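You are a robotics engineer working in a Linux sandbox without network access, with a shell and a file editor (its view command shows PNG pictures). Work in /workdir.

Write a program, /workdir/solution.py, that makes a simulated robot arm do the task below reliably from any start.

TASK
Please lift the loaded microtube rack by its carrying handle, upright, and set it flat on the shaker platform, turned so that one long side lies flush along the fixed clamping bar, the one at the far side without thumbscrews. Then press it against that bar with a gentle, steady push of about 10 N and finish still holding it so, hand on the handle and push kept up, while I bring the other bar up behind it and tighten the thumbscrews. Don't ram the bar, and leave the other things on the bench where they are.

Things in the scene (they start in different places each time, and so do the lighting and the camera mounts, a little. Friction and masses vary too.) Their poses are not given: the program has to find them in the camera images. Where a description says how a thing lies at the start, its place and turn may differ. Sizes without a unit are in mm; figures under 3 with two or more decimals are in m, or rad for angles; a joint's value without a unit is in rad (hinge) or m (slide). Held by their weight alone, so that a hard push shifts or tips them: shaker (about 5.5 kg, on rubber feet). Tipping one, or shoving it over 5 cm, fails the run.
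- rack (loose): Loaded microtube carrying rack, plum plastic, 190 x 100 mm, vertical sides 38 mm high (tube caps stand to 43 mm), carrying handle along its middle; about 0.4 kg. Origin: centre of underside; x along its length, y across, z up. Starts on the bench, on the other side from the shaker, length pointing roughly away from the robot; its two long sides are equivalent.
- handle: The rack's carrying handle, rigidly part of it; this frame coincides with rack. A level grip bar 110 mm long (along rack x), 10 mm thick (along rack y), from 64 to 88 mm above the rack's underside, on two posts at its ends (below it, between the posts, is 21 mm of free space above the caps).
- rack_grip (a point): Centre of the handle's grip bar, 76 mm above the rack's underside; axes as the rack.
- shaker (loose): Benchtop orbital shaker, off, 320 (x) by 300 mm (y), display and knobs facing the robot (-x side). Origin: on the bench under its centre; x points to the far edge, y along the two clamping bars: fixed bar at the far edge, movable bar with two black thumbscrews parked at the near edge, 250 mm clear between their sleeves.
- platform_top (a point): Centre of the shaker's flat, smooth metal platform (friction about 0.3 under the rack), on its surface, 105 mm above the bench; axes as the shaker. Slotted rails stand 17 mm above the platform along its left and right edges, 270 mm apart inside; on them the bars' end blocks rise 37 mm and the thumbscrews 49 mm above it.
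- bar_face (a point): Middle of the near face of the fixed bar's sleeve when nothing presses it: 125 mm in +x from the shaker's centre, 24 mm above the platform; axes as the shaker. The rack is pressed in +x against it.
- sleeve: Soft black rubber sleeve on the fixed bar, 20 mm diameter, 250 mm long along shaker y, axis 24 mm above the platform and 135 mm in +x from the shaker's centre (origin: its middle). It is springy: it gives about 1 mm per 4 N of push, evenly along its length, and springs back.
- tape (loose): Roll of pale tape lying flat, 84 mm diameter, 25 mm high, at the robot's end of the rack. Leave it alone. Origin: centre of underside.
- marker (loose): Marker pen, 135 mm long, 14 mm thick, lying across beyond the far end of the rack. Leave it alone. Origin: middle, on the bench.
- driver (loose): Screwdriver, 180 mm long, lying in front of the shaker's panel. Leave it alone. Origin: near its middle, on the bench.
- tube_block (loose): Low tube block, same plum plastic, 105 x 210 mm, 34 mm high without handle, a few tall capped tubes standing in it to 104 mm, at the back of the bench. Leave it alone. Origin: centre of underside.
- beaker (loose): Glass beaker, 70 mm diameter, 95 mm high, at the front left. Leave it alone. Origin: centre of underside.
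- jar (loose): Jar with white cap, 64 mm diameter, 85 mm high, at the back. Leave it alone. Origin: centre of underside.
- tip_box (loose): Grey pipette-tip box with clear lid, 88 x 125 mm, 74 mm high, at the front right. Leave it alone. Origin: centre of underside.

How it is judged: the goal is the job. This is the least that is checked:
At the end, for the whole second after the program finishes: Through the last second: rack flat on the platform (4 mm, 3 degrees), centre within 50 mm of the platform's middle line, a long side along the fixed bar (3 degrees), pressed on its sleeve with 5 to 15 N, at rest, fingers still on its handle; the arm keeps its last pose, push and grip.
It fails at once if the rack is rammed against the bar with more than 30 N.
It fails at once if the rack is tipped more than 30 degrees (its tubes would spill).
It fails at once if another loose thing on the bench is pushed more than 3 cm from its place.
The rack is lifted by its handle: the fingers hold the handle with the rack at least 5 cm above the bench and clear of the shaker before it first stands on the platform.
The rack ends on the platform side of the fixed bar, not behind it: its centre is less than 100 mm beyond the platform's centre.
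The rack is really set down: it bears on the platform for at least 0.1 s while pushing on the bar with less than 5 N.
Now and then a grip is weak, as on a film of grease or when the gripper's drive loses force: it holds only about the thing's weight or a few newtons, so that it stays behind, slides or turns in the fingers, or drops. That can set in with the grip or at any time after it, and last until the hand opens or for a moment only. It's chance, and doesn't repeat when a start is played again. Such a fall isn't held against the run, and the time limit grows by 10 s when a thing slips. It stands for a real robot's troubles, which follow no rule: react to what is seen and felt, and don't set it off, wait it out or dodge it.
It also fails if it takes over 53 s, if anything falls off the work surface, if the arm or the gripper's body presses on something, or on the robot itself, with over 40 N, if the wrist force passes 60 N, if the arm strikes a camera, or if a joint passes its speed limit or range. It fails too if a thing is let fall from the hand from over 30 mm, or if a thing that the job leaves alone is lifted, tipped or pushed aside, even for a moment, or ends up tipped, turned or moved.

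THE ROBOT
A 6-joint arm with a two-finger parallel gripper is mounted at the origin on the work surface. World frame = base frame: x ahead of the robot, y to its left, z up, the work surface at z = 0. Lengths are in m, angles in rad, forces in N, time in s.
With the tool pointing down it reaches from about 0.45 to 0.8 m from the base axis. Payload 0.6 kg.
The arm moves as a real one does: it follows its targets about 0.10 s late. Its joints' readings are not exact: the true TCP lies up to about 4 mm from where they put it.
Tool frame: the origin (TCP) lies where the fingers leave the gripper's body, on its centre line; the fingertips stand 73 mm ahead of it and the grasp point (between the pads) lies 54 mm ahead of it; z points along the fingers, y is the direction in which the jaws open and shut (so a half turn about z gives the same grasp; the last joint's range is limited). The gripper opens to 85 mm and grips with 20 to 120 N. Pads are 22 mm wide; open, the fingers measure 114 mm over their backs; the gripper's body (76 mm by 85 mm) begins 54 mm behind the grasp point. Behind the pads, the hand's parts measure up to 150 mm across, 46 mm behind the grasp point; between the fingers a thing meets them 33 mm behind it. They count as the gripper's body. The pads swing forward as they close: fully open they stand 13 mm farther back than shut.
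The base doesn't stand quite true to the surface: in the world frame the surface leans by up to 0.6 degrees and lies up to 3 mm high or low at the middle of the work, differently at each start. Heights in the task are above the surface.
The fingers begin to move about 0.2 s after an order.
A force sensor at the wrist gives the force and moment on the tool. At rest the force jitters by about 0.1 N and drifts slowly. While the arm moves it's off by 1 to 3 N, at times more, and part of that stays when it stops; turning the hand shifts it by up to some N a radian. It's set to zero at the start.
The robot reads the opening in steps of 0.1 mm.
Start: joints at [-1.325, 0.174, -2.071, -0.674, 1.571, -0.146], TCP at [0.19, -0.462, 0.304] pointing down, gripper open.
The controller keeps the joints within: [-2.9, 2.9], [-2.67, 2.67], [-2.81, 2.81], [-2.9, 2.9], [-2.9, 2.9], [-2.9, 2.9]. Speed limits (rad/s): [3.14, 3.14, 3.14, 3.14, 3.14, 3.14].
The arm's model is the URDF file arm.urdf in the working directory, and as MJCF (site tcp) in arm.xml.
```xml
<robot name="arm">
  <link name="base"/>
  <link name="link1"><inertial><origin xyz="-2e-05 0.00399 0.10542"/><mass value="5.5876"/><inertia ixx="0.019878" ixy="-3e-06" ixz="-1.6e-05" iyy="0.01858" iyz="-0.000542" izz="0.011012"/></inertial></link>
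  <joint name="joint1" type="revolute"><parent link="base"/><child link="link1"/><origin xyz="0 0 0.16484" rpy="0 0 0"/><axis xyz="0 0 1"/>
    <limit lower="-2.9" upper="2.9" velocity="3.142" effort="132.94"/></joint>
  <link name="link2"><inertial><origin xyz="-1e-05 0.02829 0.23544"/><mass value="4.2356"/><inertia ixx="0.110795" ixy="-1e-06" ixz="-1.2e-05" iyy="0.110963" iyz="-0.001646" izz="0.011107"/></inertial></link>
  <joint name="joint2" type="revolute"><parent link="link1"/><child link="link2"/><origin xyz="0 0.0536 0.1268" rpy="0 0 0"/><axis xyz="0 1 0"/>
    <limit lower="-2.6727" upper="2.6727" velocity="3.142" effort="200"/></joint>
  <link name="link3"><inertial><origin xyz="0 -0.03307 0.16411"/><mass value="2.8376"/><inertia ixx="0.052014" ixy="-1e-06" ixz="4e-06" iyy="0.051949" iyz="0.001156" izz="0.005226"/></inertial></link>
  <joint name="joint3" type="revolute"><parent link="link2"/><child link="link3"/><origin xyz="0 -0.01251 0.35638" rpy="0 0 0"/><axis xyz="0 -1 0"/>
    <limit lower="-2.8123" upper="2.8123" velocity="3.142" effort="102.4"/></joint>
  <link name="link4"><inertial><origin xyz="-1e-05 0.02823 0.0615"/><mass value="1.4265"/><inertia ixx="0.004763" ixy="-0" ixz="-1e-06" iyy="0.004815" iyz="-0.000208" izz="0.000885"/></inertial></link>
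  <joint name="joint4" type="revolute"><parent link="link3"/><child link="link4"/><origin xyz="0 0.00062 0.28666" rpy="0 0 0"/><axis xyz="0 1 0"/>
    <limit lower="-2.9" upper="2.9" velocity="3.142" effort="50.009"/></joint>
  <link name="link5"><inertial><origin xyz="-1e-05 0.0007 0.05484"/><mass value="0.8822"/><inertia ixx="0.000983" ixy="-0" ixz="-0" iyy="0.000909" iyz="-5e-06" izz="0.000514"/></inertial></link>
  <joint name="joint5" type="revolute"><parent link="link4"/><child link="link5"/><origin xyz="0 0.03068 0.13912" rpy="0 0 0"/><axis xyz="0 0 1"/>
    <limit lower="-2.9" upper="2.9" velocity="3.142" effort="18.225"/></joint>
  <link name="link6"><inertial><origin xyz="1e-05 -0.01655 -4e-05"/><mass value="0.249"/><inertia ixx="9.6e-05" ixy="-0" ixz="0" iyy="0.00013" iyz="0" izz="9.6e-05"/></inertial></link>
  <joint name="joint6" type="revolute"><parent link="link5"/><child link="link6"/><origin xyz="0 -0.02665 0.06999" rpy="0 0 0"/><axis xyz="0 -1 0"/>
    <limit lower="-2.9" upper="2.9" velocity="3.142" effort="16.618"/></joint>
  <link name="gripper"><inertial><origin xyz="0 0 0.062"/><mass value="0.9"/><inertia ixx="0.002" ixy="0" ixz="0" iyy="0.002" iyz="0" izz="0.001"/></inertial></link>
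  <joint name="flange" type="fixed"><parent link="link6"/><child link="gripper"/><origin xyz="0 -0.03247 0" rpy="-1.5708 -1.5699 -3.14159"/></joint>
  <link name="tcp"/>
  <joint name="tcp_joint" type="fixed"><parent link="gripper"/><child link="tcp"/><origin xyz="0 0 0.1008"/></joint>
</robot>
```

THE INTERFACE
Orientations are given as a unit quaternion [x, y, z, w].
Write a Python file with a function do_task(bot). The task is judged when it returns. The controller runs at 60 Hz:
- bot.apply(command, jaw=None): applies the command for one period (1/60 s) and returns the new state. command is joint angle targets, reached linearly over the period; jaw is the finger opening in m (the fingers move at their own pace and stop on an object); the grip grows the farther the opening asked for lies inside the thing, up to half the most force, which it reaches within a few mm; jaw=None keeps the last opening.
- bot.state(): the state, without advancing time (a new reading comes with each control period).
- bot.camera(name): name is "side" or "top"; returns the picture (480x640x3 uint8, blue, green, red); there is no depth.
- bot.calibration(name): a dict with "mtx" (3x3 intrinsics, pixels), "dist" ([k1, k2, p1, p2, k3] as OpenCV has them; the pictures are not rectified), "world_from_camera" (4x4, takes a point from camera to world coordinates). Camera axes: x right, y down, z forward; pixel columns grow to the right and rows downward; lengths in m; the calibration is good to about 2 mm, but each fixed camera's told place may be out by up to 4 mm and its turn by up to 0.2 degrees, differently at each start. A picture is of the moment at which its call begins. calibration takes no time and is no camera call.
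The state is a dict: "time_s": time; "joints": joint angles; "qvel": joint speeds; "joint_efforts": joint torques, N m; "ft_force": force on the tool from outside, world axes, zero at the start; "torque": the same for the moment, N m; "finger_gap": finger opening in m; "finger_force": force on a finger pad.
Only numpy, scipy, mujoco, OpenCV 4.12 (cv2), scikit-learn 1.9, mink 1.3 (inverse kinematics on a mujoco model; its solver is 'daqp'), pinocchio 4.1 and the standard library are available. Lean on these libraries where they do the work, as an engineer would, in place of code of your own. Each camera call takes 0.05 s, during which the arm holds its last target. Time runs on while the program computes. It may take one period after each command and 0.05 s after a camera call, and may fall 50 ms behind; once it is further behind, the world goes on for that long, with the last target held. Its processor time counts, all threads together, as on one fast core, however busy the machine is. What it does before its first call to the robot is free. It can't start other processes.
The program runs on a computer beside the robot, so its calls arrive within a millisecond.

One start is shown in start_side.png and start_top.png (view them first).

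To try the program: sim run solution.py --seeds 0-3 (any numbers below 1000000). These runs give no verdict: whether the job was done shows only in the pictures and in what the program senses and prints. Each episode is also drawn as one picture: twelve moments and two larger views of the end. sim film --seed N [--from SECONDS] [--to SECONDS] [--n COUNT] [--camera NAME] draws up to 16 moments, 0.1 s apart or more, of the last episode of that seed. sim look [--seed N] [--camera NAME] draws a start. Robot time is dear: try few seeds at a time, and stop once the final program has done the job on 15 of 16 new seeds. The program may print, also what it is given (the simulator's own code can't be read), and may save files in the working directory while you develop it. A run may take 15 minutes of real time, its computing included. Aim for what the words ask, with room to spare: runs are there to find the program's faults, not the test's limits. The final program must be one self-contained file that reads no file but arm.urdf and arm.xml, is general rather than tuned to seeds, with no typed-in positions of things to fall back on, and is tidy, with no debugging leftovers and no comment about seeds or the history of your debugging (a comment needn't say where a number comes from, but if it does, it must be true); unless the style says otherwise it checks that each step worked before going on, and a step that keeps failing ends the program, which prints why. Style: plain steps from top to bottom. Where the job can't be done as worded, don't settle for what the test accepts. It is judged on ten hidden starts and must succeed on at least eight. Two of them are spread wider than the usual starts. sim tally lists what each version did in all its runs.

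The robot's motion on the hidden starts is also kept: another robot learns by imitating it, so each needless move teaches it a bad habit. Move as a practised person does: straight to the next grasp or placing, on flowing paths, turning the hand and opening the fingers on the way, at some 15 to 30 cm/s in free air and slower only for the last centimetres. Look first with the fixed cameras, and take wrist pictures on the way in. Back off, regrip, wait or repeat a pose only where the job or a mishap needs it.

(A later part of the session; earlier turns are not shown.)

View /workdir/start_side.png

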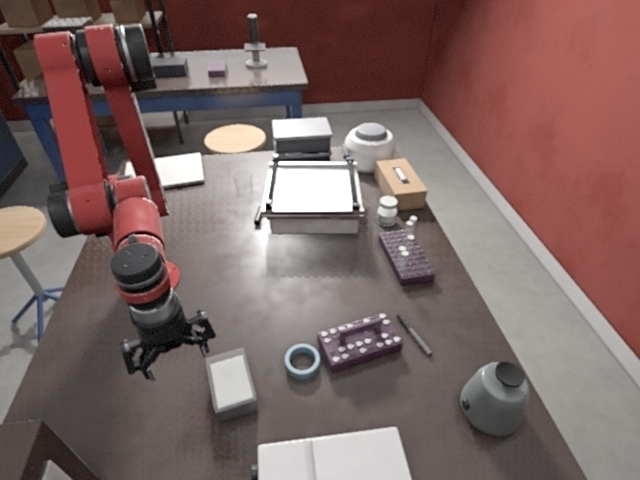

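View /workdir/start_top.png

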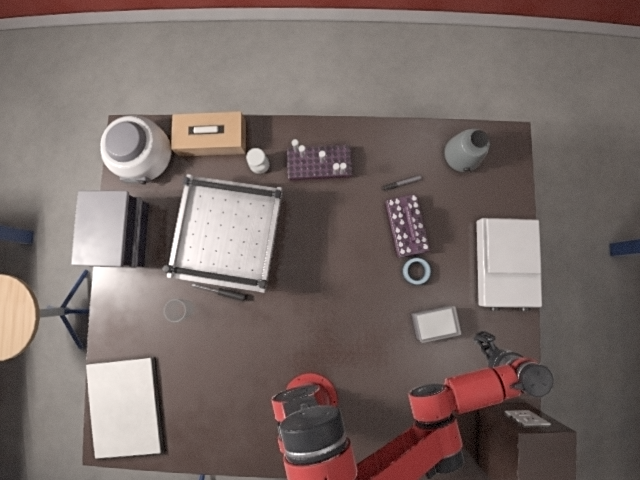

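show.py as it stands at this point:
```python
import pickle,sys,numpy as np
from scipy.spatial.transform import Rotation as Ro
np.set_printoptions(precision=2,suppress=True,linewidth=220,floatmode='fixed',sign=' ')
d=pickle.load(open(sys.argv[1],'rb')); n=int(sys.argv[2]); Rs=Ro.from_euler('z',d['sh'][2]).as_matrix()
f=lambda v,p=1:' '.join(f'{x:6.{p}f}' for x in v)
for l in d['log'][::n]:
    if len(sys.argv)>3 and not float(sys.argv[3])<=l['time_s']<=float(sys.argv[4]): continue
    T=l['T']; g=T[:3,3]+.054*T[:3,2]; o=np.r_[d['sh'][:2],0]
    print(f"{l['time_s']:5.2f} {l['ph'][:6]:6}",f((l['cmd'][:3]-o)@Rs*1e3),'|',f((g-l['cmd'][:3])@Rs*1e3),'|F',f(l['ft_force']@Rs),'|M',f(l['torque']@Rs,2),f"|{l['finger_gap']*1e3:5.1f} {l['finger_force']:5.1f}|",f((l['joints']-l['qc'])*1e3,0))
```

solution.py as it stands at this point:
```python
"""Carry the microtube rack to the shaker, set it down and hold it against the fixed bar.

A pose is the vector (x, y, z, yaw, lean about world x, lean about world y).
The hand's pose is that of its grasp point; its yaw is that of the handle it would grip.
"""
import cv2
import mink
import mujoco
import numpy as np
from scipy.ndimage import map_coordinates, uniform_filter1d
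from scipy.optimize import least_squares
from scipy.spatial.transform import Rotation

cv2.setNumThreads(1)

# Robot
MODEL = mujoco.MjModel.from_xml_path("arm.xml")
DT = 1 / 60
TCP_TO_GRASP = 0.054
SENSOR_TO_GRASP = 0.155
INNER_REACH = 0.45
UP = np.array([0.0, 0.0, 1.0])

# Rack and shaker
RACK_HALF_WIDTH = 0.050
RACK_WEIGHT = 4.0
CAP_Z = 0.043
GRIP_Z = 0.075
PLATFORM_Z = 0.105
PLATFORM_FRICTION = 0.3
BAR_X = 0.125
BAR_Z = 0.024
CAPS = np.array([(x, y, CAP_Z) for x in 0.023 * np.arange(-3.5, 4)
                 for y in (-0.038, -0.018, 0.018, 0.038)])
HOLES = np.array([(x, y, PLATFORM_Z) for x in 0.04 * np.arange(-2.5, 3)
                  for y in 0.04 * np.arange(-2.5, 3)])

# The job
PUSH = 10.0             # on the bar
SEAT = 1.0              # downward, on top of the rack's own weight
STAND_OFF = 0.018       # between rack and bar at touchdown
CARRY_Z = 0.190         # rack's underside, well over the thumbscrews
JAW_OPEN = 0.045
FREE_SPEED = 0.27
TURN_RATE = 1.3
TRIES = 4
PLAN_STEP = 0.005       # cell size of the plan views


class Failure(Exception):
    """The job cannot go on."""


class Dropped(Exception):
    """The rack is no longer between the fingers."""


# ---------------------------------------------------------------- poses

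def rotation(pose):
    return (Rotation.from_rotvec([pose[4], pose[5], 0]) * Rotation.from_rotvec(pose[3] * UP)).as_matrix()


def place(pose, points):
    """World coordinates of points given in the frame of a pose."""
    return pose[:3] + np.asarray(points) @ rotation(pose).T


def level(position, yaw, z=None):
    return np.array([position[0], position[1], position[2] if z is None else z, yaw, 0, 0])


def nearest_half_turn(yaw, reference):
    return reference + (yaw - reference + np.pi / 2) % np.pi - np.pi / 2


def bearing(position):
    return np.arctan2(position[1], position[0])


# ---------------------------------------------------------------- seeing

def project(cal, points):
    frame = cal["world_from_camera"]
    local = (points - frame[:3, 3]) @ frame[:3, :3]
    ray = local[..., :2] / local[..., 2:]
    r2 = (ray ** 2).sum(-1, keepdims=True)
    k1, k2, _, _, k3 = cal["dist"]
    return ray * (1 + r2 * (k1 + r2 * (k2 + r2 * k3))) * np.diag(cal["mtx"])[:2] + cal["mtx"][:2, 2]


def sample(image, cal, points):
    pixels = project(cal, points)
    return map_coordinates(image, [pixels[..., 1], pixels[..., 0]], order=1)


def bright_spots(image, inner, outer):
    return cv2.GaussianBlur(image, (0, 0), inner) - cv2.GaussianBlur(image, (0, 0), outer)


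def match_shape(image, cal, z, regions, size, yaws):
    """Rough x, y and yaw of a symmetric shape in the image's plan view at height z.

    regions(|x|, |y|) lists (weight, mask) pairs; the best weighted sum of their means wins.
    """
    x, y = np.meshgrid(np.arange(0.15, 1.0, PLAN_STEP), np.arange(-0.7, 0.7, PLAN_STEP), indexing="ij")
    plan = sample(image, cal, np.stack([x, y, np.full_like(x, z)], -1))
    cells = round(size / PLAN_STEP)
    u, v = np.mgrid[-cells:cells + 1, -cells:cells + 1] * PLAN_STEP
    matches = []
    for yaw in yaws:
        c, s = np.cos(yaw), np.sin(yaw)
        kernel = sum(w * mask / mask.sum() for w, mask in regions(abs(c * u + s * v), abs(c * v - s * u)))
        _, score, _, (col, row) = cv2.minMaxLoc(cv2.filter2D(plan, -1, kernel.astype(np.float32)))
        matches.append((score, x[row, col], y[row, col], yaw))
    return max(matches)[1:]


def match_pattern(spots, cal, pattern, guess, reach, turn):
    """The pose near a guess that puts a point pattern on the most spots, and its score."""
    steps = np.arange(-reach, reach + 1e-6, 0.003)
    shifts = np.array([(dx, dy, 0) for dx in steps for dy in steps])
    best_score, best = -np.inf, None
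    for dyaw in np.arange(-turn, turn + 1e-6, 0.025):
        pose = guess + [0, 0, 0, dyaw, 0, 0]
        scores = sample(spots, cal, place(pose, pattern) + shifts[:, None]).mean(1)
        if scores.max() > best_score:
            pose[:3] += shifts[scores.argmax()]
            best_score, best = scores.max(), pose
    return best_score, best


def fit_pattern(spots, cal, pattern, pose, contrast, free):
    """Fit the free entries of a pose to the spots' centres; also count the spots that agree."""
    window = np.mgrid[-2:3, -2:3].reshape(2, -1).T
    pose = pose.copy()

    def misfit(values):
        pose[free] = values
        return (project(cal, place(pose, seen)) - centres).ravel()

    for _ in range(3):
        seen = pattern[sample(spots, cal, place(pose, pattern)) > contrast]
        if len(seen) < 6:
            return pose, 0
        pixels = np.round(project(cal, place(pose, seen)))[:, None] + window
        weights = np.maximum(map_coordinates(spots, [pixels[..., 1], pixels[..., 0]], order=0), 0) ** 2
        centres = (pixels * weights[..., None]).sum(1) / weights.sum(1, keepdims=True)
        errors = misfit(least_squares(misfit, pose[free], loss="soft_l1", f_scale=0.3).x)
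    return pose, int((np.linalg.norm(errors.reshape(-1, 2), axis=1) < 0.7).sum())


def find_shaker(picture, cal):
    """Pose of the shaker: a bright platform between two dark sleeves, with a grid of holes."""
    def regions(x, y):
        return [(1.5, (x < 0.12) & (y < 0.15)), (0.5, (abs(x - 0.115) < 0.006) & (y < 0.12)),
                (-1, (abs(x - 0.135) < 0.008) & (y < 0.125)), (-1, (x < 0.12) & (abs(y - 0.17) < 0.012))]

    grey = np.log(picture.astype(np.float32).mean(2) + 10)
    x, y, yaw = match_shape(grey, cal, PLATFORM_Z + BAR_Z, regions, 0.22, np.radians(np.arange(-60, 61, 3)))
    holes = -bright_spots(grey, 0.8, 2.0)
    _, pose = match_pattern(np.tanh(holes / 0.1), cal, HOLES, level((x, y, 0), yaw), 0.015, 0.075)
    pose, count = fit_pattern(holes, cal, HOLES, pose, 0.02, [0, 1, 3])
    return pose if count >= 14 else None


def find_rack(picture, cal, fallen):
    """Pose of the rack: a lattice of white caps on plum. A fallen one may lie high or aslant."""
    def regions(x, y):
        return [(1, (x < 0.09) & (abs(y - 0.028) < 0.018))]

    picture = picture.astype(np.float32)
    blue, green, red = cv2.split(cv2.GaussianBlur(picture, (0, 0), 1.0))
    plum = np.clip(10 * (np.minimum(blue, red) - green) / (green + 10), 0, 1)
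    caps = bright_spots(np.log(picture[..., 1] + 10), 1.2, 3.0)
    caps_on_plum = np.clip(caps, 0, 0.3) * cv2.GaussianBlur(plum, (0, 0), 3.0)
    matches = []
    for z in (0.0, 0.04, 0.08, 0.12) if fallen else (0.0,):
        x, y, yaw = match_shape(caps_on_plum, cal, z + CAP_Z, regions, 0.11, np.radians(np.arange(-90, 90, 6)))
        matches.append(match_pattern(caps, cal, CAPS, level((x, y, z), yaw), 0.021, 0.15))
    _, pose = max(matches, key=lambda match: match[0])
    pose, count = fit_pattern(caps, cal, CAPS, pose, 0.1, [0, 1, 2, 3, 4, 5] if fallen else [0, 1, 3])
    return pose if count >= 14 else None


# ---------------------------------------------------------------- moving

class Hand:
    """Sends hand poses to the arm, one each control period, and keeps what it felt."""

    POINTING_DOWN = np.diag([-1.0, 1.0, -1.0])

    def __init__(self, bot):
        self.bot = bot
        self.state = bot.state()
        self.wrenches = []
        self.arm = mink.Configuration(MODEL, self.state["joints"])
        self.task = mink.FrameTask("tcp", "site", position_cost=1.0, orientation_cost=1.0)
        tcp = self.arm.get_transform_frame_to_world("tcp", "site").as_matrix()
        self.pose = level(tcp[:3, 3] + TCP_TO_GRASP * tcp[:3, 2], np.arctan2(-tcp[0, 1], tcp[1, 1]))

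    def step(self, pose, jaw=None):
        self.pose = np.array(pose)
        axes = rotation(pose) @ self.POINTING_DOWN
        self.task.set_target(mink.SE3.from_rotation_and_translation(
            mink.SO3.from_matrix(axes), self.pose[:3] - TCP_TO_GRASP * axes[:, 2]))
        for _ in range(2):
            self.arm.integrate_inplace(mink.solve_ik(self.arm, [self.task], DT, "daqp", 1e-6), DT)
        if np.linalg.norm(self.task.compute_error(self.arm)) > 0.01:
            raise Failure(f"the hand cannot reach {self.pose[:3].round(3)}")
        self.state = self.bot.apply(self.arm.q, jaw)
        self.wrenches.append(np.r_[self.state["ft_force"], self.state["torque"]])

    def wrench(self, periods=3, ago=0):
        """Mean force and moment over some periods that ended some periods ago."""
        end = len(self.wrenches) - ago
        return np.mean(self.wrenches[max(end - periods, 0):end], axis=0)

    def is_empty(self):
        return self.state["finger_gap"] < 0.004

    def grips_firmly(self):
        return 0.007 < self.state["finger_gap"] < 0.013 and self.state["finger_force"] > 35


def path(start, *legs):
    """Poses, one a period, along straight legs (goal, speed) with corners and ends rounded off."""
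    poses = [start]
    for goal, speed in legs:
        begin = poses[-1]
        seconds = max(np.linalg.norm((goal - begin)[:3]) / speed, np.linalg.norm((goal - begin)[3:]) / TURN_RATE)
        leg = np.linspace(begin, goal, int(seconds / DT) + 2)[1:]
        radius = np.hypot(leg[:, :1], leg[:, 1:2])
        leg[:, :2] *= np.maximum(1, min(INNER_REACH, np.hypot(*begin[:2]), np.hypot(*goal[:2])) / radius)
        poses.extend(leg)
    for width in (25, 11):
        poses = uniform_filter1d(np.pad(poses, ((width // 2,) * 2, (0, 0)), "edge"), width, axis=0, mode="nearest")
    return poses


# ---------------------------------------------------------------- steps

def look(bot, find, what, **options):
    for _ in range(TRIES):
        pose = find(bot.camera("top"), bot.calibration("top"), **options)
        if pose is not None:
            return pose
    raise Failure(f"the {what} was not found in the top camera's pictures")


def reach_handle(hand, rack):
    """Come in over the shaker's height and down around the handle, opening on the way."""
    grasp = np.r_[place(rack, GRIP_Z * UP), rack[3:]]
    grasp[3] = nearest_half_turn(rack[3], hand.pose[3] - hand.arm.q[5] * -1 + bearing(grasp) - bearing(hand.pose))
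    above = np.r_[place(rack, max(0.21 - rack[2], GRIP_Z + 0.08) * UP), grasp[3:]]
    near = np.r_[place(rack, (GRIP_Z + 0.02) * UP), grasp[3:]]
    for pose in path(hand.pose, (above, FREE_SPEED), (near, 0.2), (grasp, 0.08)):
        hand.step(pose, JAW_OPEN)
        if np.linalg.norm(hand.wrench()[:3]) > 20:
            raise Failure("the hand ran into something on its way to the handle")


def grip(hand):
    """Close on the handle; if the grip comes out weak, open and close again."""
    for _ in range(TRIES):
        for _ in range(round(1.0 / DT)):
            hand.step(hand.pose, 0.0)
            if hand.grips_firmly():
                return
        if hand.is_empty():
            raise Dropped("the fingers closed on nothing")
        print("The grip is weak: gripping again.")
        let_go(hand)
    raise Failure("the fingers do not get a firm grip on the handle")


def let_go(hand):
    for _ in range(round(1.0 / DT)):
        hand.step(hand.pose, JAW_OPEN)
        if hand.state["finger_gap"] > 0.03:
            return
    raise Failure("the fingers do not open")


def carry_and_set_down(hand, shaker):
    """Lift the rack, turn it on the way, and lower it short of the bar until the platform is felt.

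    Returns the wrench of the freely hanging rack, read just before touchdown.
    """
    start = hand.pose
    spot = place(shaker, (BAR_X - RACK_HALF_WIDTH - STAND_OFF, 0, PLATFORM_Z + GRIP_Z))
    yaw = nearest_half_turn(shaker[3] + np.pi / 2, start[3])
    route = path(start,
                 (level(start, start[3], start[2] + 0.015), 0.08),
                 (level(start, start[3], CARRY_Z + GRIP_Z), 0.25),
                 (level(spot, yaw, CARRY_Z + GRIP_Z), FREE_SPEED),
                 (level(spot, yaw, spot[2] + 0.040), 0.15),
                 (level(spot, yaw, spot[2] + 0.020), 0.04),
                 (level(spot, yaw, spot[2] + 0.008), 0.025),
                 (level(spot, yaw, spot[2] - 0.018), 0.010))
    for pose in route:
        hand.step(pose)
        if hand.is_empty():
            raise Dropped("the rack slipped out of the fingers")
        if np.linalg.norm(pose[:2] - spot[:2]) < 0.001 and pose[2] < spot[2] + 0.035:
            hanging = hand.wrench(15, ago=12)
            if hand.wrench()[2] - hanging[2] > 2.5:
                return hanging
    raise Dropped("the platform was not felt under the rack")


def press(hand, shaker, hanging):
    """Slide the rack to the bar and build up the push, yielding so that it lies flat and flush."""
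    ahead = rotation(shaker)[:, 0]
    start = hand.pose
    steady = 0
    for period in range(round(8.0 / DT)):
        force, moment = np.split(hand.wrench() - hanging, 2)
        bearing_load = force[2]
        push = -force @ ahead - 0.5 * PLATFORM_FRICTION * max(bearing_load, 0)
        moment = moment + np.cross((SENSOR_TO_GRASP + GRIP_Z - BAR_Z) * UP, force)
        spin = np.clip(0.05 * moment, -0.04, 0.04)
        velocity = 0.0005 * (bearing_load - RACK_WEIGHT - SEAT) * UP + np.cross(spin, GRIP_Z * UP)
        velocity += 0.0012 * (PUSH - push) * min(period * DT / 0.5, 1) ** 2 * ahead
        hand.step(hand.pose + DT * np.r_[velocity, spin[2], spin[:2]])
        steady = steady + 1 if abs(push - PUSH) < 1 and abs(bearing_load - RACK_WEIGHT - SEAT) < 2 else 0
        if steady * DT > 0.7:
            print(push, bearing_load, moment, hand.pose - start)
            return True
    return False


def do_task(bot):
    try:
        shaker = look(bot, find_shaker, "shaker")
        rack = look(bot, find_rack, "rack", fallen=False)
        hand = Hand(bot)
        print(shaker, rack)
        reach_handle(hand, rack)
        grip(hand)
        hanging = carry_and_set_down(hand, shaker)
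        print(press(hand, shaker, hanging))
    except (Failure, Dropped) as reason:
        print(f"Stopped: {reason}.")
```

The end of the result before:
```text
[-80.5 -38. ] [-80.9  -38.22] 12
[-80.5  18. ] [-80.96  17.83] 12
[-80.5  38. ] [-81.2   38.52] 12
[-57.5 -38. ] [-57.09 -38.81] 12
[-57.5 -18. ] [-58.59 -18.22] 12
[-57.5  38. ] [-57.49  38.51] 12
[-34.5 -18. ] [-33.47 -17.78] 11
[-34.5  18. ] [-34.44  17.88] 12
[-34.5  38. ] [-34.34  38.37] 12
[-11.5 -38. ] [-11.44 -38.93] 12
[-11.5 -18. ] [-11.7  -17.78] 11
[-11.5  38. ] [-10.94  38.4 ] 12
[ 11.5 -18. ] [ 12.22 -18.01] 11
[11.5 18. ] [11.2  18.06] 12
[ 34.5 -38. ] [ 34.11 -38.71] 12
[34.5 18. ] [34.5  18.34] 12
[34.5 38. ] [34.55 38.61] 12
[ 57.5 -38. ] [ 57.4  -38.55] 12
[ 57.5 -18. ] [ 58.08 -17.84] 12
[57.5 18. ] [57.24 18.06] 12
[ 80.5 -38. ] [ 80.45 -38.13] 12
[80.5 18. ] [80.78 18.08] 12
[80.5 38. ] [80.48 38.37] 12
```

```bash
cd /workdir; python - <<'E'
s=open('solution.py').read()
s=s.replace("(-0.038, -0.018, 0.018, 0.038)","(-0.0385, -0.018, 0.018, 0.0385)")
s=s.replace('''def nearest_half_turn(yaw, reference):
    return reference + (yaw - reference + np.pi / 2) % np.pi - np.pi / 2


def bearing(position):
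    return np.arctan2(position[1], position[0])
''','''def bearing(position):
    return np.arctan2(position[1], position[0])


def hand_yaw(yaw, position, preferred):
    """Of the two hand yaws that suit a handle, the one nearer a preferred yaw that the wrist allows."""
    wrist_centred = bearing(position) + 3.0
    preferred = np.clip(preferred, wrist_centred - 1.1, wrist_centred + 1.1)
    return preferred + (yaw - preferred + np.pi / 2) % np.pi - np.pi / 2
''')
s=s.replace("nearest_half_turn(rack[3], hand.pose[3] - hand.arm.q[5] * -1 + bearing(grasp) - bearing(hand.pose))","hand_yaw(rack[3], grasp, hand.pose[3] + bearing(grasp) - bearing(hand.pose))")
s=s.replace("nearest_half_turn(shaker[3] + np.pi / 2, start[3])","hand_yaw(shaker[3] + np.pi / 2, spot, start[3])")
open('solution.py','w').write(s)
E
sed -i "s/l\['cmd'\]\[:3\]/l['cmd'][:3]/; s/,f((l\['joints'\]-l\['qc'\])\*1e3,0))/,f(np.degrees(l['cmd'][3:]),2))/" show.py
cat solution.py harness.py > t.py; sim run t.py --seeds 1-4
```

```text
seed 1: ran (15.62 s, 0.23 s of it while the program computed)
  peaks (forces smoothed over 0.04 s; joint_speed as a share of its limit): {'wrist_N': 10.88, 'joint_speed': 0.55}
  printed:
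    [0.4792 0.1366 0.     0.1787 0.     0.    ] [ 0.5869 -0.138   0.      0.1164  0.      0.    ]
    9.601537949472302 6.36486851186462 [-0.0225  0.0313 -0.0046] [ 0.0259  0.0056  0.0032 -0.0046 -0.0137  0.0108]
    True
    logs/479_137.pkl end 13.2 min grip 62.2 q6 1.54 drift [-0.0094  0.1361 -0.1935]
seed 2: ran (18.28 s, 0.23 s of it while the program computed)
  peaks (forces smoothed over 0.04 s; joint_speed as a share of its limit): {'wrist_N': 10.78, 'joint_speed': 0.25}
  printed:
    [ 0.4538 -0.3391  0.     -0.1642  0.      0.    ] [ 0.5715  0.3276  0.     -0.2146  0.      0.    ]
    9.613228496894621 6.340877441277436 [-0.0274 -0.0037  0.005 ] [ 0.0174 -0.0029  0.005  -0.0024  0.0006 -0.0003]
    True
    logs/454_-339.pkl end 15.9 min grip 62.3 q6 1.03 drift [-0.0861 -0.1075 -0.1552]
seed 3: ran (15.57 s, 0.23 s of it while the program computed)
  peaks (forces smoothed over 0.04 s; joint_speed as a share of its limit): {'wrist_N': 10.9, 'joint_speed': 0.26}
  printed:
    [0.4889 0.2784 0.     0.034  0.     0.    ] [ 0.541  -0.2022  0.      0.1175  0.      0.    ]
    9.639574668135953 6.384059689686908 [-0.0021  0.017  -0.006 ] [ 0.0228  0.0011  0.0041 -0.0071 -0.0042 -0.0086]
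    True
    logs/489_278.pkl end 13.2 min grip 61.6 q6 -1.25 drift [-0.0375 -0.0401 -0.1102]
seed 4: ran (16.17 s, 0.24 s of it while the program computed)
  peaks (forces smoothed over 0.04 s; joint_speed as a share of its limit): {'wrist_N': 10.77, 'joint_speed': 0.31}
  printed:
    [ 0.4858 -0.1755  0.     -0.171   0.      0.    ] [ 0.4801  0.1542  0.     -0.1964  0.      0.    ]
    9.478466515673482 6.334599513575764 [ 0.0101  0.0316 -0.0007] [ 0.0255 -0.0033  0.003  -0.0011 -0.0129  0.0075]
    True
    logs/486_-176.pkl end 13.8 min grip 61.5 q6 1.31 drift [-0.1637 -0.024  -0.0199]
seed 1 drawn, picture: /workdir/pics/film_17_1.png
seed 2 drawn, picture: /workdir/pics/film_17_2.png
seed 3 drawn, picture: /workdir/pics/film_17_3.png
seed 4 drawn, picture: /workdir/pics/film_17_4.png
4 run
```

```bash
cd /workdir; python show.py logs/479_137.pkl 6 0 15
```

View /workdir/pics/film_17_1.png

```text
 0.35 reach_ -391.0 -533.0  241.9 |    0.0   -0.0    0.0 |F   -0.1    0.4    0.3 |M  -0.01   0.02  -0.01 | 85.4   0.0| 112.38   0.00   0.00
 0.45 reach_ -390.2 -532.5  241.9 |   -0.9    1.6   -3.0 |F   -0.4    0.6    1.0 |M   0.03   0.01   0.00 | 85.4   0.0| 112.52   0.00   0.00
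 0.55 reach_ -385.9 -530.1  241.6 |   -4.7    2.4   -6.4 |F   -0.6    0.8   -0.8 |M   0.04   0.05  -0.01 | 84.0   0.0| 113.24   0.00   0.00
 0.65 reach_ -375.9 -524.8  240.9 |   -9.3   -3.7   -1.9 |F   -0.6   -0.3   -0.1 |M  -0.02   0.05  -0.01 | 70.9   0.0| 114.89   0.00   0.00
 0.75 reach_ -360.4 -516.3  239.7 |  -14.0   -6.6   -0.8 |F   -0.4    0.3   -1.4 |M   0.00   0.05   0.00 | 56.5   0.0| 117.47   0.00   0.00
 0.85 reach_ -339.6 -505.0  238.3 |  -18.2   -9.2    0.2 |F   -1.0   -0.4   -0.1 |M  -0.01   0.04   0.00 | 45.1   0.0| 120.90   0.00   0.00
 0.95 reach_ -316.3 -492.4  236.6 |  -20.3  -10.3    0.4 |F   -0.1    0.0   -0.3 |M   0.02   0.02   0.00 | 45.0   0.0| 124.76   0.00   0.00
 1.05 reach_ -292.7 -479.6  234.9 |  -20.5  -10.4    0.5 |F   -0.6    0.0    0.4 |M   0.01  -0.01   0.00 | 45.0   0.0| 128.67   0.00   0.00
 1.15 reach_ -269.2 -466.7  233.2 |  -20.5  -10.4    0.5 |F   -0.7   -0.0   -1.2 |M   0.02  -0.01   0.00 | 45.0   0.0| 132.58   0.00   0.00
 1.25 reach_ -245.6 -453.9  231.6 |  -20.5  -10.4    1.2 |F    0.2    0.1    0.1 |M   0.01  -0.01  -0.00 | 45.0   0.0| 136.49   0.00   0.00
 1.35 reach_ -222.0 -441.1  229.9 |  -20.6  -10.4    1.4 |F    0.1   -0.1    0.3 |M   0.02  -0.00   0.00 | 45.0   0.0| 140.40   0.00   0.00
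 1.45 reach_ -198.4 -428.3  228.2 |  -21.0   -9.6    0.5 |F    1.1    0.8   -1.0 |M   0.03   0.01   0.01 | 45.0   0.0| 144.31   0.00   0.00
 1.55 reach_ -174.8 -415.5  226.5 |  -21.0   -9.8    0.7 |F    0.3    0.6    0.0 |M   0.02  -0.00   0.01 | 45.0   0.0| 148.22   0.00   0.00
 1.65 reach_ -151.2 -402.6  224.8 |  -21.1   -9.8    0.6 |F   -0.2    1.4   -0.4 |M   0.02  -0.00   0.01 | 45.0   0.0| 152.13   0.00   0.00
 1.75 reach_ -127.6 -389.8  223.2 |  -21.2   -9.8    0.6 |F   -0.2    0.6   -0.6 |M   0.01   0.00  -0.01 | 45.0   0.0| 156.04   0.00   0.00
 1.85 reach_ -104.0 -377.0  221.5 |  -21.3   -9.9    0.5 |F    0.6    0.7    1.3 |M   0.03   0.01   0.00 | 45.0   0.0| 159.95   0.00   0.00
 1.95 reach_  -80.4 -364.2  219.8 |  -21.2  -10.1    0.8 |F    1.1    0.7   -0.6 |M   0.02   0.01   0.01 | 45.0   0.0| 163.86   0.00   0.00
 2.05 reach_  -56.8 -351.4  218.1 |  -21.3  -10.0    0.5 |F    0.2    0.7    0.0 |M   0.02   0.00  -0.00 | 45.0   0.0| 167.77   0.00   0.00
 2.15 reach_  -33.3 -338.6  216.4 |  -21.4  -10.0    0.4 |F    0.5    1.4   -0.5 |M   0.03  -0.00   0.01 | 45.0   0.0| 171.68   0.00   0.00
 2.25 reach_   -9.7 -325.7  214.8 |  -21.4  -10.0    0.2 |F    1.2    0.6   -0.6 |M   0.03  -0.00   0.01 | 45.0   0.0| 175.59   0.00   0.00
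 2.35 reach_   13.1 -313.4  212.5 |  -20.8   -9.6    0.6 |F    0.5    0.7    0.1 |M   0.03  -0.01   0.01 | 45.0   0.0| 179.37   0.00   0.00
 2.45 reach_   32.3 -302.9  207.4 |  -17.4   -7.8    3.2 |F    0.5    0.2    0.3 |M   0.04  -0.02   0.01 | 45.0   0.0| 182.55   0.00   0.00
 2.55 reach_   46.0 -295.5  198.2 |  -12.3   -5.0    7.0 |F    0.9    1.1    0.1 |M   0.04  -0.06   0.01 | 45.0   0.0| 184.82   0.00   0.00
 2.65 reach_   54.0 -291.1  184.6 |   -7.5   -2.0   10.5 |F    1.0    1.1    0.8 |M   0.04  -0.05   0.00 | 45.0   0.0| 186.15   0.00   0.00
 2.75 reach_   56.9 -289.6  167.1 |   -2.8    0.4   14.1 |F    0.7    0.7    0.7 |M   0.06  -0.03   0.00 | 45.0   0.0| 186.62   0.00   0.00
 2.85 reach_   57.2 -289.4  147.6 |    0.0    1.1   16.5 |F    1.0    0.5    0.6 |M   0.03  -0.02   0.01 | 45.0   0.0| 186.67   0.00   0.00
 2.95 reach_   57.2 -289.4  128.5 |   -0.1    1.3   15.5 |F   -0.5    0.4   -0.2 |M   0.01  -0.00   0.02 | 45.0   0.0| 186.67   0.00   0.00
 3.05 reach_   57.2 -289.4  111.5 |   -0.3    1.5   13.3 |F    0.1    0.0   -0.8 |M   0.03  -0.00   0.01 | 45.0   0.0| 186.67   0.00   0.00
 3.15 reach_   57.2 -289.4   97.4 |   -0.4    1.5   10.4 |F    0.5    0.6   -0.2 |M   0.02   0.01   0.02 | 45.0   0.0| 186.67   0.00   0.00
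 3.25 reach_   57.2 -289.4   87.0 |   -0.5    1.5    7.1 |F    0.9    0.9   -1.2 |M   0.03  -0.01   0.03 | 45.0   0.0| 186.67   0.00   0.00
 3.35 reach_   57.2 -289.4   80.6 |   -0.5    1.6    3.5 |F   -0.4    0.2   -0.8 |M   0.03   0.01   0.01 | 45.0   0.0| 186.67   0.00   0.00
 3.45 reach_   57.2 -289.4   77.0 |    0.0    1.2    2.0 |F    0.2    1.0   -0.2 |M   0.02  -0.01   0.01 | 45.0   0.0| 186.67   0.00   0.00
 3.55 reach_   57.2 -289.4   75.4 |    0.3    0.7    1.3 |F    0.7    0.9   -0.5 |M   0.03   0.00   0.01 | 45.0   0.0| 186.67   0.00   0.00
 3.65 reach_   57.2 -289.4   75.0 |    0.3    0.4    0.5 |F    0.3    0.7   -0.6 |M   0.03   0.01   0.02 | 45.0   0.0| 186.67   0.00   0.00
 3.75 grip     57.2 -289.4   75.0 |    0.4    0.1    0.4 |F    0.7    0.7   -0.5 |M   0.02   0.01   0.02 | 45.0   0.0| 186.67   0.00   0.00
 3.85 grip     57.2 -289.4   75.0 |    0.2   -0.0    0.4 |F    0.5    0.9   -0.4 |M   0.02   0.00   0.01 | 45.0   0.0| 186.67   0.00   0.00
 3.95 grip     57.2 -289.4   75.0 |    0.2   -0.0    0.4 |F    0.4    0.6   -0.4 |M   0.02  -0.01   0.00 | 34.3   0.0| 186.67   0.00   0.00
 4.05 grip     57.2 -289.4   75.0 |    0.3   -1.1    1.0 |F   -0.6   -1.9    0.9 |M  -0.32   0.05   0.00 | 19.2   0.5| 186.67   0.00   0.00
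 4.15 carry_   57.2 -289.4   75.0 |    0.4   -0.6    0.9 |F   -0.5   -0.1    1.4 |M   0.00   0.21   0.00 |  9.0  63.1| 186.67   0.00   0.00
 4.25 carry_   57.2 -289.4   75.3 |    0.5   -0.6    0.6 |F   -0.8    0.4    2.8 |M   0.06   0.25   0.01 |  9.0  63.4| 186.67   0.00   0.00
 4.35 carry_   57.2 -289.4   76.6 |    0.5   -0.6   -0.8 |F   -0.4    0.8    3.1 |M   0.02   0.12   0.01 |  9.0  63.4| 186.67   0.00   0.00
 4.45 carry_   57.2 -289.4   80.4 |   -0.4    0.0   -4.5 |F    0.7   -0.1   -1.6 |M  -0.18  -0.29   0.01 |  9.0  62.6| 186.67   0.00   0.00
 4.55 carry_   57.2 -289.4   88.5 |   -2.4    1.2  -10.8 |F    0.3    0.7   -5.3 |M   0.03   0.03   0.01 |  9.0  62.2| 186.67   0.00   0.00
 4.65 carry_   57.2 -289.4  102.2 |   -2.7    1.4  -15.8 |F    0.6   -0.1   -5.1 |M   0.02   0.01   0.01 |  9.0  62.2| 186.67   0.00   0.00
 4.75 carry_   57.2 -289.4  120.7 |   -2.1    1.0  -18.9 |F    0.8    0.7   -4.3 |M   0.01  -0.02   0.03 |  9.0  62.2| 186.67   0.00   0.00
 4.85 carry_   57.2 -289.4  143.1 |   -2.2    1.1  -22.3 |F    0.7    0.6   -4.8 |M   0.03  -0.00   0.01 |  9.0  62.2| 186.67   0.00   0.00
 4.95 carry_   57.2 -289.4  167.3 |   -2.1    1.0  -23.7 |F   -0.3   -0.0   -4.9 |M   0.02  -0.00   0.00 |  9.0  62.2| 186.67   0.00   0.00
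 5.05 carry_   57.2 -289.4  191.7 |   -1.8    0.9  -23.5 |F   -0.5    0.6   -4.3 |M   0.02  -0.01  -0.00 |  9.0  62.2| 186.67   0.00   0.00
 5.15 carry_   57.2 -288.9  215.6 |   -1.9    0.4  -22.9 |F    0.2    0.3   -3.9 |M   0.01   0.00   0.01 |  9.0  62.2| 186.51   0.00   0.00
 5.25 carry_   57.2 -285.1  236.3 |   -1.9   -3.0  -19.8 |F    0.0    0.4   -5.0 |M  -0.05   0.01   0.02 |  9.0  62.2| 185.38   0.00   0.00
 5.35 carry_   57.2 -275.7  251.5 |   -1.6   -8.4  -14.1 |F   -0.0   -1.3   -3.3 |M  -0.10   0.00   0.01 |  9.0  62.2| 182.57   0.00   0.00
 5.45 carry_   57.2 -260.3  260.8 |   -1.6  -13.9   -8.8 |F    0.4   -0.6   -3.7 |M  -0.09   0.01   0.01 |  9.0  62.2| 177.98   0.00   0.00
 5.55 carry_   57.1 -239.3  264.5 |   -1.2  -19.1   -3.4 |F    0.8   -0.8   -3.0 |M  -0.09   0.00   0.02 |  9.0  62.3| 171.70   0.00   0.00
 5.65 carry_   57.1 -215.0  265.0 |   -1.1  -21.8   -0.3 |F    1.1   -0.1   -4.3 |M  -0.04  -0.02   0.02 |  9.0  62.3| 164.44   0.00   0.00
 5.75 carry_   57.1 -190.2  265.0 |   -2.0  -21.6   -1.4 |F    0.6    1.7   -5.1 |M   0.03   0.02   0.02 |  9.0  62.3| 157.04   0.00   0.00
 5.85 carry_   57.1 -165.4  265.0 |   -2.0  -21.5   -1.4 |F    0.1    0.3   -4.5 |M   0.03   0.00   0.00 |  9.0  62.2| 149.63   0.00   0.00
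 5.95 carry_   57.1 -140.6  265.0 |   -1.9  -21.6   -1.2 |F   -0.6    0.6   -4.8 |M   0.02  -0.00   0.00 |  9.0  62.3| 142.22   0.00   0.00
 6.05 carry_   57.1 -115.8  265.0 |   -2.0  -21.7   -1.2 |F    0.5   -0.4   -3.6 |M   0.02   0.01   0.01 |  9.0  62.2| 134.81   0.00   0.00
 6.15 carry_   57.1  -91.0  265.0 |   -2.0  -21.8   -1.1 |F    0.5    0.5   -4.3 |M   0.02   0.00   0.00 |  9.0  62.2| 127.40   0.00   0.00
 6.25 carry_   57.0  -66.2  265.0 |   -2.0  -21.8   -1.1 |F    0.3    1.0   -3.6 |M   0.03   0.00   0.01 |  9.0  62.3| 120.00   0.00   0.00
 6.35 carry_   57.0  -42.6  264.3 |   -2.0  -20.7   -0.3 |F   -0.5    0.2   -4.8 |M   0.04   0.02  -0.01 |  9.0  62.3| 112.97   0.00   0.00
 6.45 carry_   57.0  -23.3  261.1 |   -1.9  -16.8    2.4 |F    0.2    0.5   -4.7 |M   0.10   0.04  -0.00 |  9.0  62.3| 107.20   0.00   0.00
 6.55 carry_   57.0   -9.9  254.6 |   -1.3  -11.5    6.8 |F    0.2    1.8   -2.9 |M   0.11   0.00  -0.00 |  9.0  62.3| 103.20   0.00   0.00
 6.65 carry_   57.0   -2.5  245.0 |   -1.5   -6.1    9.4 |F   -0.2    0.8   -3.8 |M   0.13   0.03  -0.00 |  9.0  62.3| 100.98   0.00   0.00
 6.75 carry_   57.0   -0.2  234.0 |   -1.6   -1.7   10.4 |F    0.3    0.9   -3.8 |M   0.11   0.01  -0.01 |  9.0  62.3| 100.29   0.00   0.00
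 6.85 carry_   57.0   -0.0  224.2 |   -1.8    0.0    8.8 |F   -0.0    0.8   -4.8 |M   0.06   0.00  -0.00 |  9.0  62.3| 100.24   0.00   0.00
 6.95 carry_   57.0   -0.0  216.9 |   -2.0   -0.0    6.3 |F   -0.5    0.4   -4.6 |M  -0.01   0.02  -0.01 |  9.0  62.3| 100.24   0.00   0.00
 7.05 carry_   57.0   -0.0  211.7 |   -1.4    0.0    4.5 |F    0.3   -0.1   -5.0 |M   0.02   0.01  -0.01 |  9.0  62.3| 100.24   0.00   0.00
 7.15 carry_   57.0   -0.0  207.8 |   -0.6   -0.0    3.8 |F   -0.1    0.5   -4.1 |M   0.02  -0.00  -0.00 |  9.0  62.3| 100.24   0.00   0.00
 7.25 carry_   57.0   -0.0  204.1 |   -0.2   -0.1    3.6 |F   -0.3    0.0   -4.3 |M  -0.00   0.02  -0.01 |  9.0  62.3| 100.24   0.00   0.00
 7.35 carry_   57.0   -0.0  200.8 |   -0.0   -0.1    3.2 |F   -0.6   -0.1   -4.1 |M   0.01   0.01  -0.00 |  9.0  62.3| 100.24   0.00   0.00
 7.45 carry_   57.0   -0.0  197.8 |   -0.0   -0.1    2.8 |F    0.0    0.2   -4.1 |M   0.02   0.01  -0.00 |  9.0  62.3| 100.24   0.00   0.00
 7.55 carry_   57.0   -0.0  195.1 |    0.0   -0.1    2.4 |F   -0.2    0.0   -4.3 |M   0.02   0.02  -0.00 |  9.0  62.3| 100.24   0.00   0.00
 7.65 carry_   57.0   -0.0  192.6 |    0.1    0.0    2.2 |F    0.1   -0.1   -4.2 |M   0.03   0.01  -0.00 |  9.0  62.3| 100.24   0.00   0.00
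 7.75 carry_   57.0   -0.0  190.4 |    0.1   -0.0    2.0 |F   -0.1   -0.4   -3.7 |M   0.00   0.01   0.00 |  9.0  62.3| 100.24   0.00   0.00
 7.85 carry_   57.0   -0.0  188.5 |    0.1    0.0    1.6 |F   -0.2    0.4   -4.2 |M   0.01   0.01  -0.01 |  9.0  62.3| 100.24   0.00   0.00
 7.95 carry_   57.0   -0.0  187.0 |    0.0   -0.0    1.3 |F    0.2   -0.0   -4.1 |M   0.01   0.01   0.00 |  9.0  62.3| 100.24   0.00   0.00
 8.05 carry_   57.0   -0.0  185.9 |    0.0    0.0    1.1 |F   -0.0    0.4   -4.2 |M   0.01   0.03   0.00 |  9.0  62.3| 100.24   0.00   0.00
 8.15 carry_   57.0   -0.0  184.8 |    0.1    0.0    0.9 |F    0.1    0.2   -3.9 |M   0.01   0.01   0.00 |  9.0  62.3| 100.24   0.00   0.00
 8.25 carry_   57.0   -0.0  183.8 |    0.1    0.0    1.0 |F   -0.1    0.2   -4.2 |M   0.01   0.02   0.01 |  9.0  62.3| 100.24   0.00   0.00
 8.35 carry_   57.0   -0.0  182.8 |    0.0   -0.0    0.9 |F   -0.1    0.1   -4.1 |M   0.00   0.02  -0.00 |  9.0  62.3| 100.24   0.00   0.00
 8.45 carry_   57.0   -0.0  181.8 |    0.3   -0.0    1.3 |F   -0.3    0.6   -2.5 |M  -0.07   0.21  -0.04 |  9.0  62.5| 100.24   0.00   0.00
 8.55 press    57.0    0.0  181.1 |    0.7   -0.1    1.6 |F   -0.8    1.1    0.2 |M  -0.16   0.40  -0.09 |  9.0  62.9| 100.23  -0.02   0.01
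 8.65 press    57.1    0.2  181.1 |    0.8   -0.1    1.3 |F   -0.9    1.3    1.5 |M  -0.19   0.48  -0.13 |  9.0  63.1| 100.20  -0.14   0.05
 8.75 press    57.4    0.3  181.2 |    0.5   -0.1    1.1 |F   -0.0    1.3    2.1 |M  -0.19   0.28  -0.05 |  9.0  63.2| 100.17  -0.28   0.09
 8.85 press    57.8    0.5  181.2 |    0.1   -0.1    0.8 |F    0.3    1.3    1.9 |M  -0.21   0.19  -0.03 |  9.0  63.2| 100.16  -0.41   0.13
 8.95 press    58.7    0.7  181.3 |   -0.4   -0.2    0.5 |F   -0.6    1.0    2.8 |M  -0.20   0.45  -0.04 |  9.0  63.3| 100.14  -0.54   0.17
 9.05 press    59.8    0.8  181.4 |   -1.0   -0.3    0.2 |F   -2.4    0.1    4.3 |M  -0.25   0.87  -0.02 |  9.0  63.7| 100.13  -0.65   0.24
 9.15 press    61.0    0.9  181.6 |   -1.0   -0.3    0.0 |F   -2.1   -0.2    4.1 |M  -0.22   0.75  -0.01 |  9.0  63.6| 100.13  -0.73   0.32
 9.25 press    62.2    0.9  181.7 |   -1.0   -0.2   -0.1 |F   -1.8   -0.0    3.3 |M  -0.19   0.62   0.01 |  9.0  63.5| 100.12  -0.78   0.38
 9.35 press    63.3    1.0  181.8 |   -1.1   -0.1   -0.3 |F   -2.1   -0.2    2.6 |M  -0.16   0.50  -0.02 |  9.0  63.3| 100.12  -0.83   0.42
 9.45 press    64.4    1.0  181.9 |   -1.1   -0.0   -0.4 |F   -1.9   -0.1    2.1 |M  -0.12   0.41   0.00 |  9.0  63.2| 100.12  -0.86   0.43
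 9.55 press    65.5    1.0  182.0 |   -1.2    0.1   -0.4 |F   -1.5    0.2    1.5 |M  -0.08   0.35   0.00 |  9.0  63.1| 100.11  -0.88   0.43
 9.65 press    66.6    1.1  182.0 |   -1.2    0.1   -0.5 |F   -1.5   -0.0    1.1 |M  -0.04   0.32  -0.01 |  9.0  63.1| 100.11  -0.90   0.43
 9.75 press    67.8    1.1  182.0 |   -1.2    0.1   -0.5 |F   -1.4    0.2    1.1 |M  -0.01   0.29  -0.02 |  9.0  63.0| 100.11  -0.91   0.42
 9.85 press    68.9    1.1  182.0 |   -1.2    0.1   -0.4 |F   -1.7    0.2    0.4 |M   0.01   0.28  -0.01 |  9.0  62.9| 100.10  -0.91   0.42
 9.95 press    69.9    1.1  181.9 |   -1.2    0.1   -0.5 |F   -1.7    0.2   -0.2 |M   0.01   0.33  -0.01 |  9.0  62.9| 100.10  -0.90   0.40
10.05 press    71.0    1.1  181.9 |   -1.2    0.1   -0.4 |F   -1.2    0.4   -0.0 |M   0.03   0.35   0.00 |  9.0  62.8| 100.09  -0.90   0.41
10.15 press    72.2    1.1  181.8 |   -1.2    0.1   -0.3 |F   -1.1    0.1   -0.3 |M   0.03   0.31  -0.00 |  9.0  62.8| 100.09  -0.90   0.43
10.25 press    73.3    1.1  181.8 |   -1.2    0.0   -0.3 |F   -1.0   -0.0   -0.9 |M   0.04   0.24  -0.01 |  9.0  62.8| 100.09  -0.90   0.44
10.35 press    74.5    1.0  181.7 |   -1.2    0.1   -0.2 |F   -1.2   -0.1   -0.9 |M   0.03   0.22  -0.01 |  9.0  62.7| 100.09  -0.88   0.46
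10.45 press    75.6    1.0  181.6 |   -1.1    0.0   -0.1 |F   -0.8    0.4   -0.6 |M   0.03   0.26  -0.01 |  9.0  62.8| 100.09  -0.87   0.46
10.55 press    76.8    1.0  181.5 |   -1.1   -0.0   -0.1 |F   -0.8    0.2   -0.8 |M   0.03   0.28  -0.00 |  9.0  62.8| 100.08  -0.87   0.48
10.65 press    78.0    1.0  181.4 |   -1.0   -0.0    0.1 |F   -1.0    0.2   -0.7 |M   0.01   0.24  -0.00 |  9.0  62.8| 100.08  -0.86   0.50
10.75 press    79.1    1.0  181.3 |   -1.0   -0.0    0.1 |F   -3.4    0.3    1.2 |M  -0.01   0.70  -0.03 |  9.0  63.1| 100.08  -0.86   0.50
10.85 press    79.9    1.0  181.4 |   -1.0   -0.0    0.0 |F   -7.1    0.3    4.0 |M  -0.01   1.41  -0.03 |  9.0  63.3| 100.07  -0.86   0.48
10.95 press    80.3    1.0  181.5 |   -0.9   -0.0   -0.2 |F   -8.7    0.3    5.3 |M  -0.01   1.80  -0.02 |  9.0  63.6| 100.06  -0.86   0.47
11.05 press    80.6    1.0  181.8 |   -1.0   -0.0   -0.3 |F   -9.4    0.3    5.2 |M  -0.02   1.92  -0.02 |  9.0  63.7| 100.05  -0.86   0.46
11.15 press    80.8    1.0  182.0 |   -1.1   -0.0   -0.5 |F   -9.5    0.1    4.6 |M  -0.03   1.96  -0.02 |  9.0  63.6| 100.04  -0.87   0.45
11.25 press    81.0    1.0  182.2 |   -1.3   -0.0   -0.7 |F   -9.5   -0.1    4.6 |M  -0.05   1.96  -0.01 |  9.0  63.6| 100.04  -0.86   0.45
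11.35 press    81.2    1.0  182.4 |   -1.4   -0.0   -0.9 |F   -9.5   -0.2    4.1 |M  -0.04   1.99  -0.01 |  9.0  63.5| 100.03  -0.86   0.45
11.45 press    81.4    1.0  182.5 |   -1.5   -0.0   -1.0 |F   -9.6   -0.2    4.1 |M  -0.04   2.03  -0.01 |  9.0  63.5| 100.03  -0.86   0.45
11.55 press    81.6    1.0  182.7 |   -1.6   -0.0   -1.1 |F   -9.6   -0.1    4.1 |M  -0.05   2.04  -0.01 |  9.0  63.5| 100.03  -0.85   0.45
11.65 press    81.8    1.0  182.8 |   -1.7    0.0   -1.2 |F   -9.8   -0.2    3.7 |M  -0.03   2.08  -0.00 |  9.0  63.5| 100.02  -0.85   0.46
11.75 press    81.9    1.0  183.0 |   -1.8    0.0   -1.4 |F   -9.8    0.0    3.7 |M  -0.05   2.08  -0.01 |  9.0  63.4| 100.02  -0.84   0.47
11.85 press    82.1    1.0  183.1 |   -1.9    0.0   -1.5 |F  -10.0   -0.4    3.6 |M  -0.06   2.10  -0.00 |  9.0  63.4| 100.01  -0.83   0.48
11.95 press    82.2    0.9  183.2 |   -1.9    0.0   -1.6 |F  -10.3   -0.5    3.3 |M  -0.08   2.11  -0.02 |  9.0  63.4| 100.01  -0.82   0.48
12.05 press    82.3    0.9  183.3 |   -2.0    0.1   -1.7 |F  -10.3   -0.6    3.2 |M  -0.09   2.14  -0.01 |  9.0  63.4| 100.00  -0.81   0.49
12.15 press    82.5    0.9  183.5 |   -2.1    0.1   -1.8 |F  -10.2   -0.5    2.8 |M  -0.13   2.13  -0.01 |  9.0  63.3| 100.00  -0.79   0.51
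12.25 press    82.6    0.9  183.6 |   -2.1    0.1   -1.8 |F   -9.9   -0.6    2.9 |M  -0.16   2.15  -0.01 |  9.0  63.3| 100.00  -0.79   0.52
12.35 press    82.7    0.9  183.7 |   -2.2    0.1   -1.9 |F  -10.1   -1.0    2.9 |M  -0.17   2.16   0.01 |  9.0  63.3| 100.00  -0.79   0.53
12.45 press    82.8    0.9  183.7 |   -2.2    0.1   -2.0 |F  -10.2   -0.9    3.0 |M  -0.18   2.18  -0.01 |  9.0  63.3|  99.99  -0.77   0.54
12.55 press    82.9    0.9  183.8 |   -2.3    0.1   -2.1 |F  -10.3   -0.9    2.8 |M  -0.20   2.19   0.01 |  9.0  63.3|  99.99  -0.77   0.55
12.65 press    83.0    0.9  183.9 |   -2.3    0.1   -2.1 |F  -10.3   -0.7    2.8 |M  -0.20   2.19  -0.00 |  9.0  63.2|  99.99  -0.77   0.56
12.75 press    83.1    0.9  184.0 |   -2.4    0.1   -2.2 |F  -10.5   -0.9    2.5 |M  -0.21   2.18  -0.01 |  9.0  63.2|  99.99  -0.77   0.57
12.85 press    83.2    0.9  184.1 |   -2.4    0.1   -2.2 |F  -10.1   -0.6    2.6 |M  -0.21   2.19  -0.01 |  9.0  63.2|  99.98  -0.77   0.58
12.95 press    83.3    0.9  184.2 |   -2.5    0.1   -2.3 |F  -10.6   -0.6    2.8 |M  -0.22   2.20  -0.01 |  9.0  63.2|  99.98  -0.78   0.59
13.05 press    83.4    0.9  184.3 |   -2.5    0.1   -2.4 |F  -10.7   -0.9    2.4 |M  -0.20   2.21   0.00 |  9.0  63.2|  99.98  -0.79   0.60
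13.15 press    83.4    0.9  184.3 |   -2.6    0.1   -2.5 |F  -10.7   -0.9    2.2 |M  -0.20   2.21  -0.00 |  9.0  63.2|  99.98  -0.79   0.61
13.25 after    83.5    0.9  184.4 |   -2.6    0.1   -2.4 |F  -10.5   -0.8    2.2 |M  -0.21   2.22  -0.00 |  9.0  63.2|  99.98  -0.79   0.62
13.35 after    83.5    0.9  184.4 |   -2.6    0.1   -2.4 |F  -10.3   -0.6    2.2 |M  -0.21   2.23   0.00 |  9.0  63.2|  99.98  -0.79   0.62
13.45 after    83.5    0.9  184.4 |   -2.6    0.1   -2.4 |F  -10.4   -1.1    2.0 |M  -0.20   2.22   0.01 |  9.0  63.2|  99.98  -0.79   0.62
13.55 after    83.5    0.9  184.4 |   -2.6    0.1   -2.4 |F  -10.4   -0.9    2.0 |M  -0.20   2.22  -0.01 |  9.0  63.2|  99.98  -0.79   0.62
13.65 after    83.5    0.9  184.4 |   -2.6    0.1   -2.4 |F  -10.3   -0.7    2.2 |M  -0.21   2.23   0.00 |  9.0  63.2|  99.98  -0.79   0.62
13.75 after    83.5    0.9  184.4 |   -2.6    0.1   -2.4 |F  -10.5   -0.8    2.2 |M  -0.22   2.23  -0.00 |  9.0  63.2|  99.98  -0.79   0.62
13.85 after    83.5    0.9  184.4 |   -2.6    0.1   -2.4 |F  -10.5   -0.7    2.0 |M  -0.21   2.21   0.01 |  9.0  63.2|  99.98  -0.79   0.62
13.95 after    83.5    0.9  184.4 |   -2.6    0.1   -2.4 |F  -10.5   -0.9    2.2 |M  -0.21   2.23   0.00 |  9.0  63.2|  99.98  -0.79   0.62
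14.05 after    83.5    0.9  184.4 |   -2.6    0.1   -2.4 |F  -10.3   -0.6    2.0 |M  -0.20   2.23   0.00 |  9.0  63.2|  99.98  -0.79   0.62
14.15 after    83.5    0.9  184.4 |   -2.6    0.1   -2.4 |F  -10.4   -0.8    2.0 |M  -0.21   2.22   0.01 |  9.0  63.2|  99.98  -0.79   0.62
```

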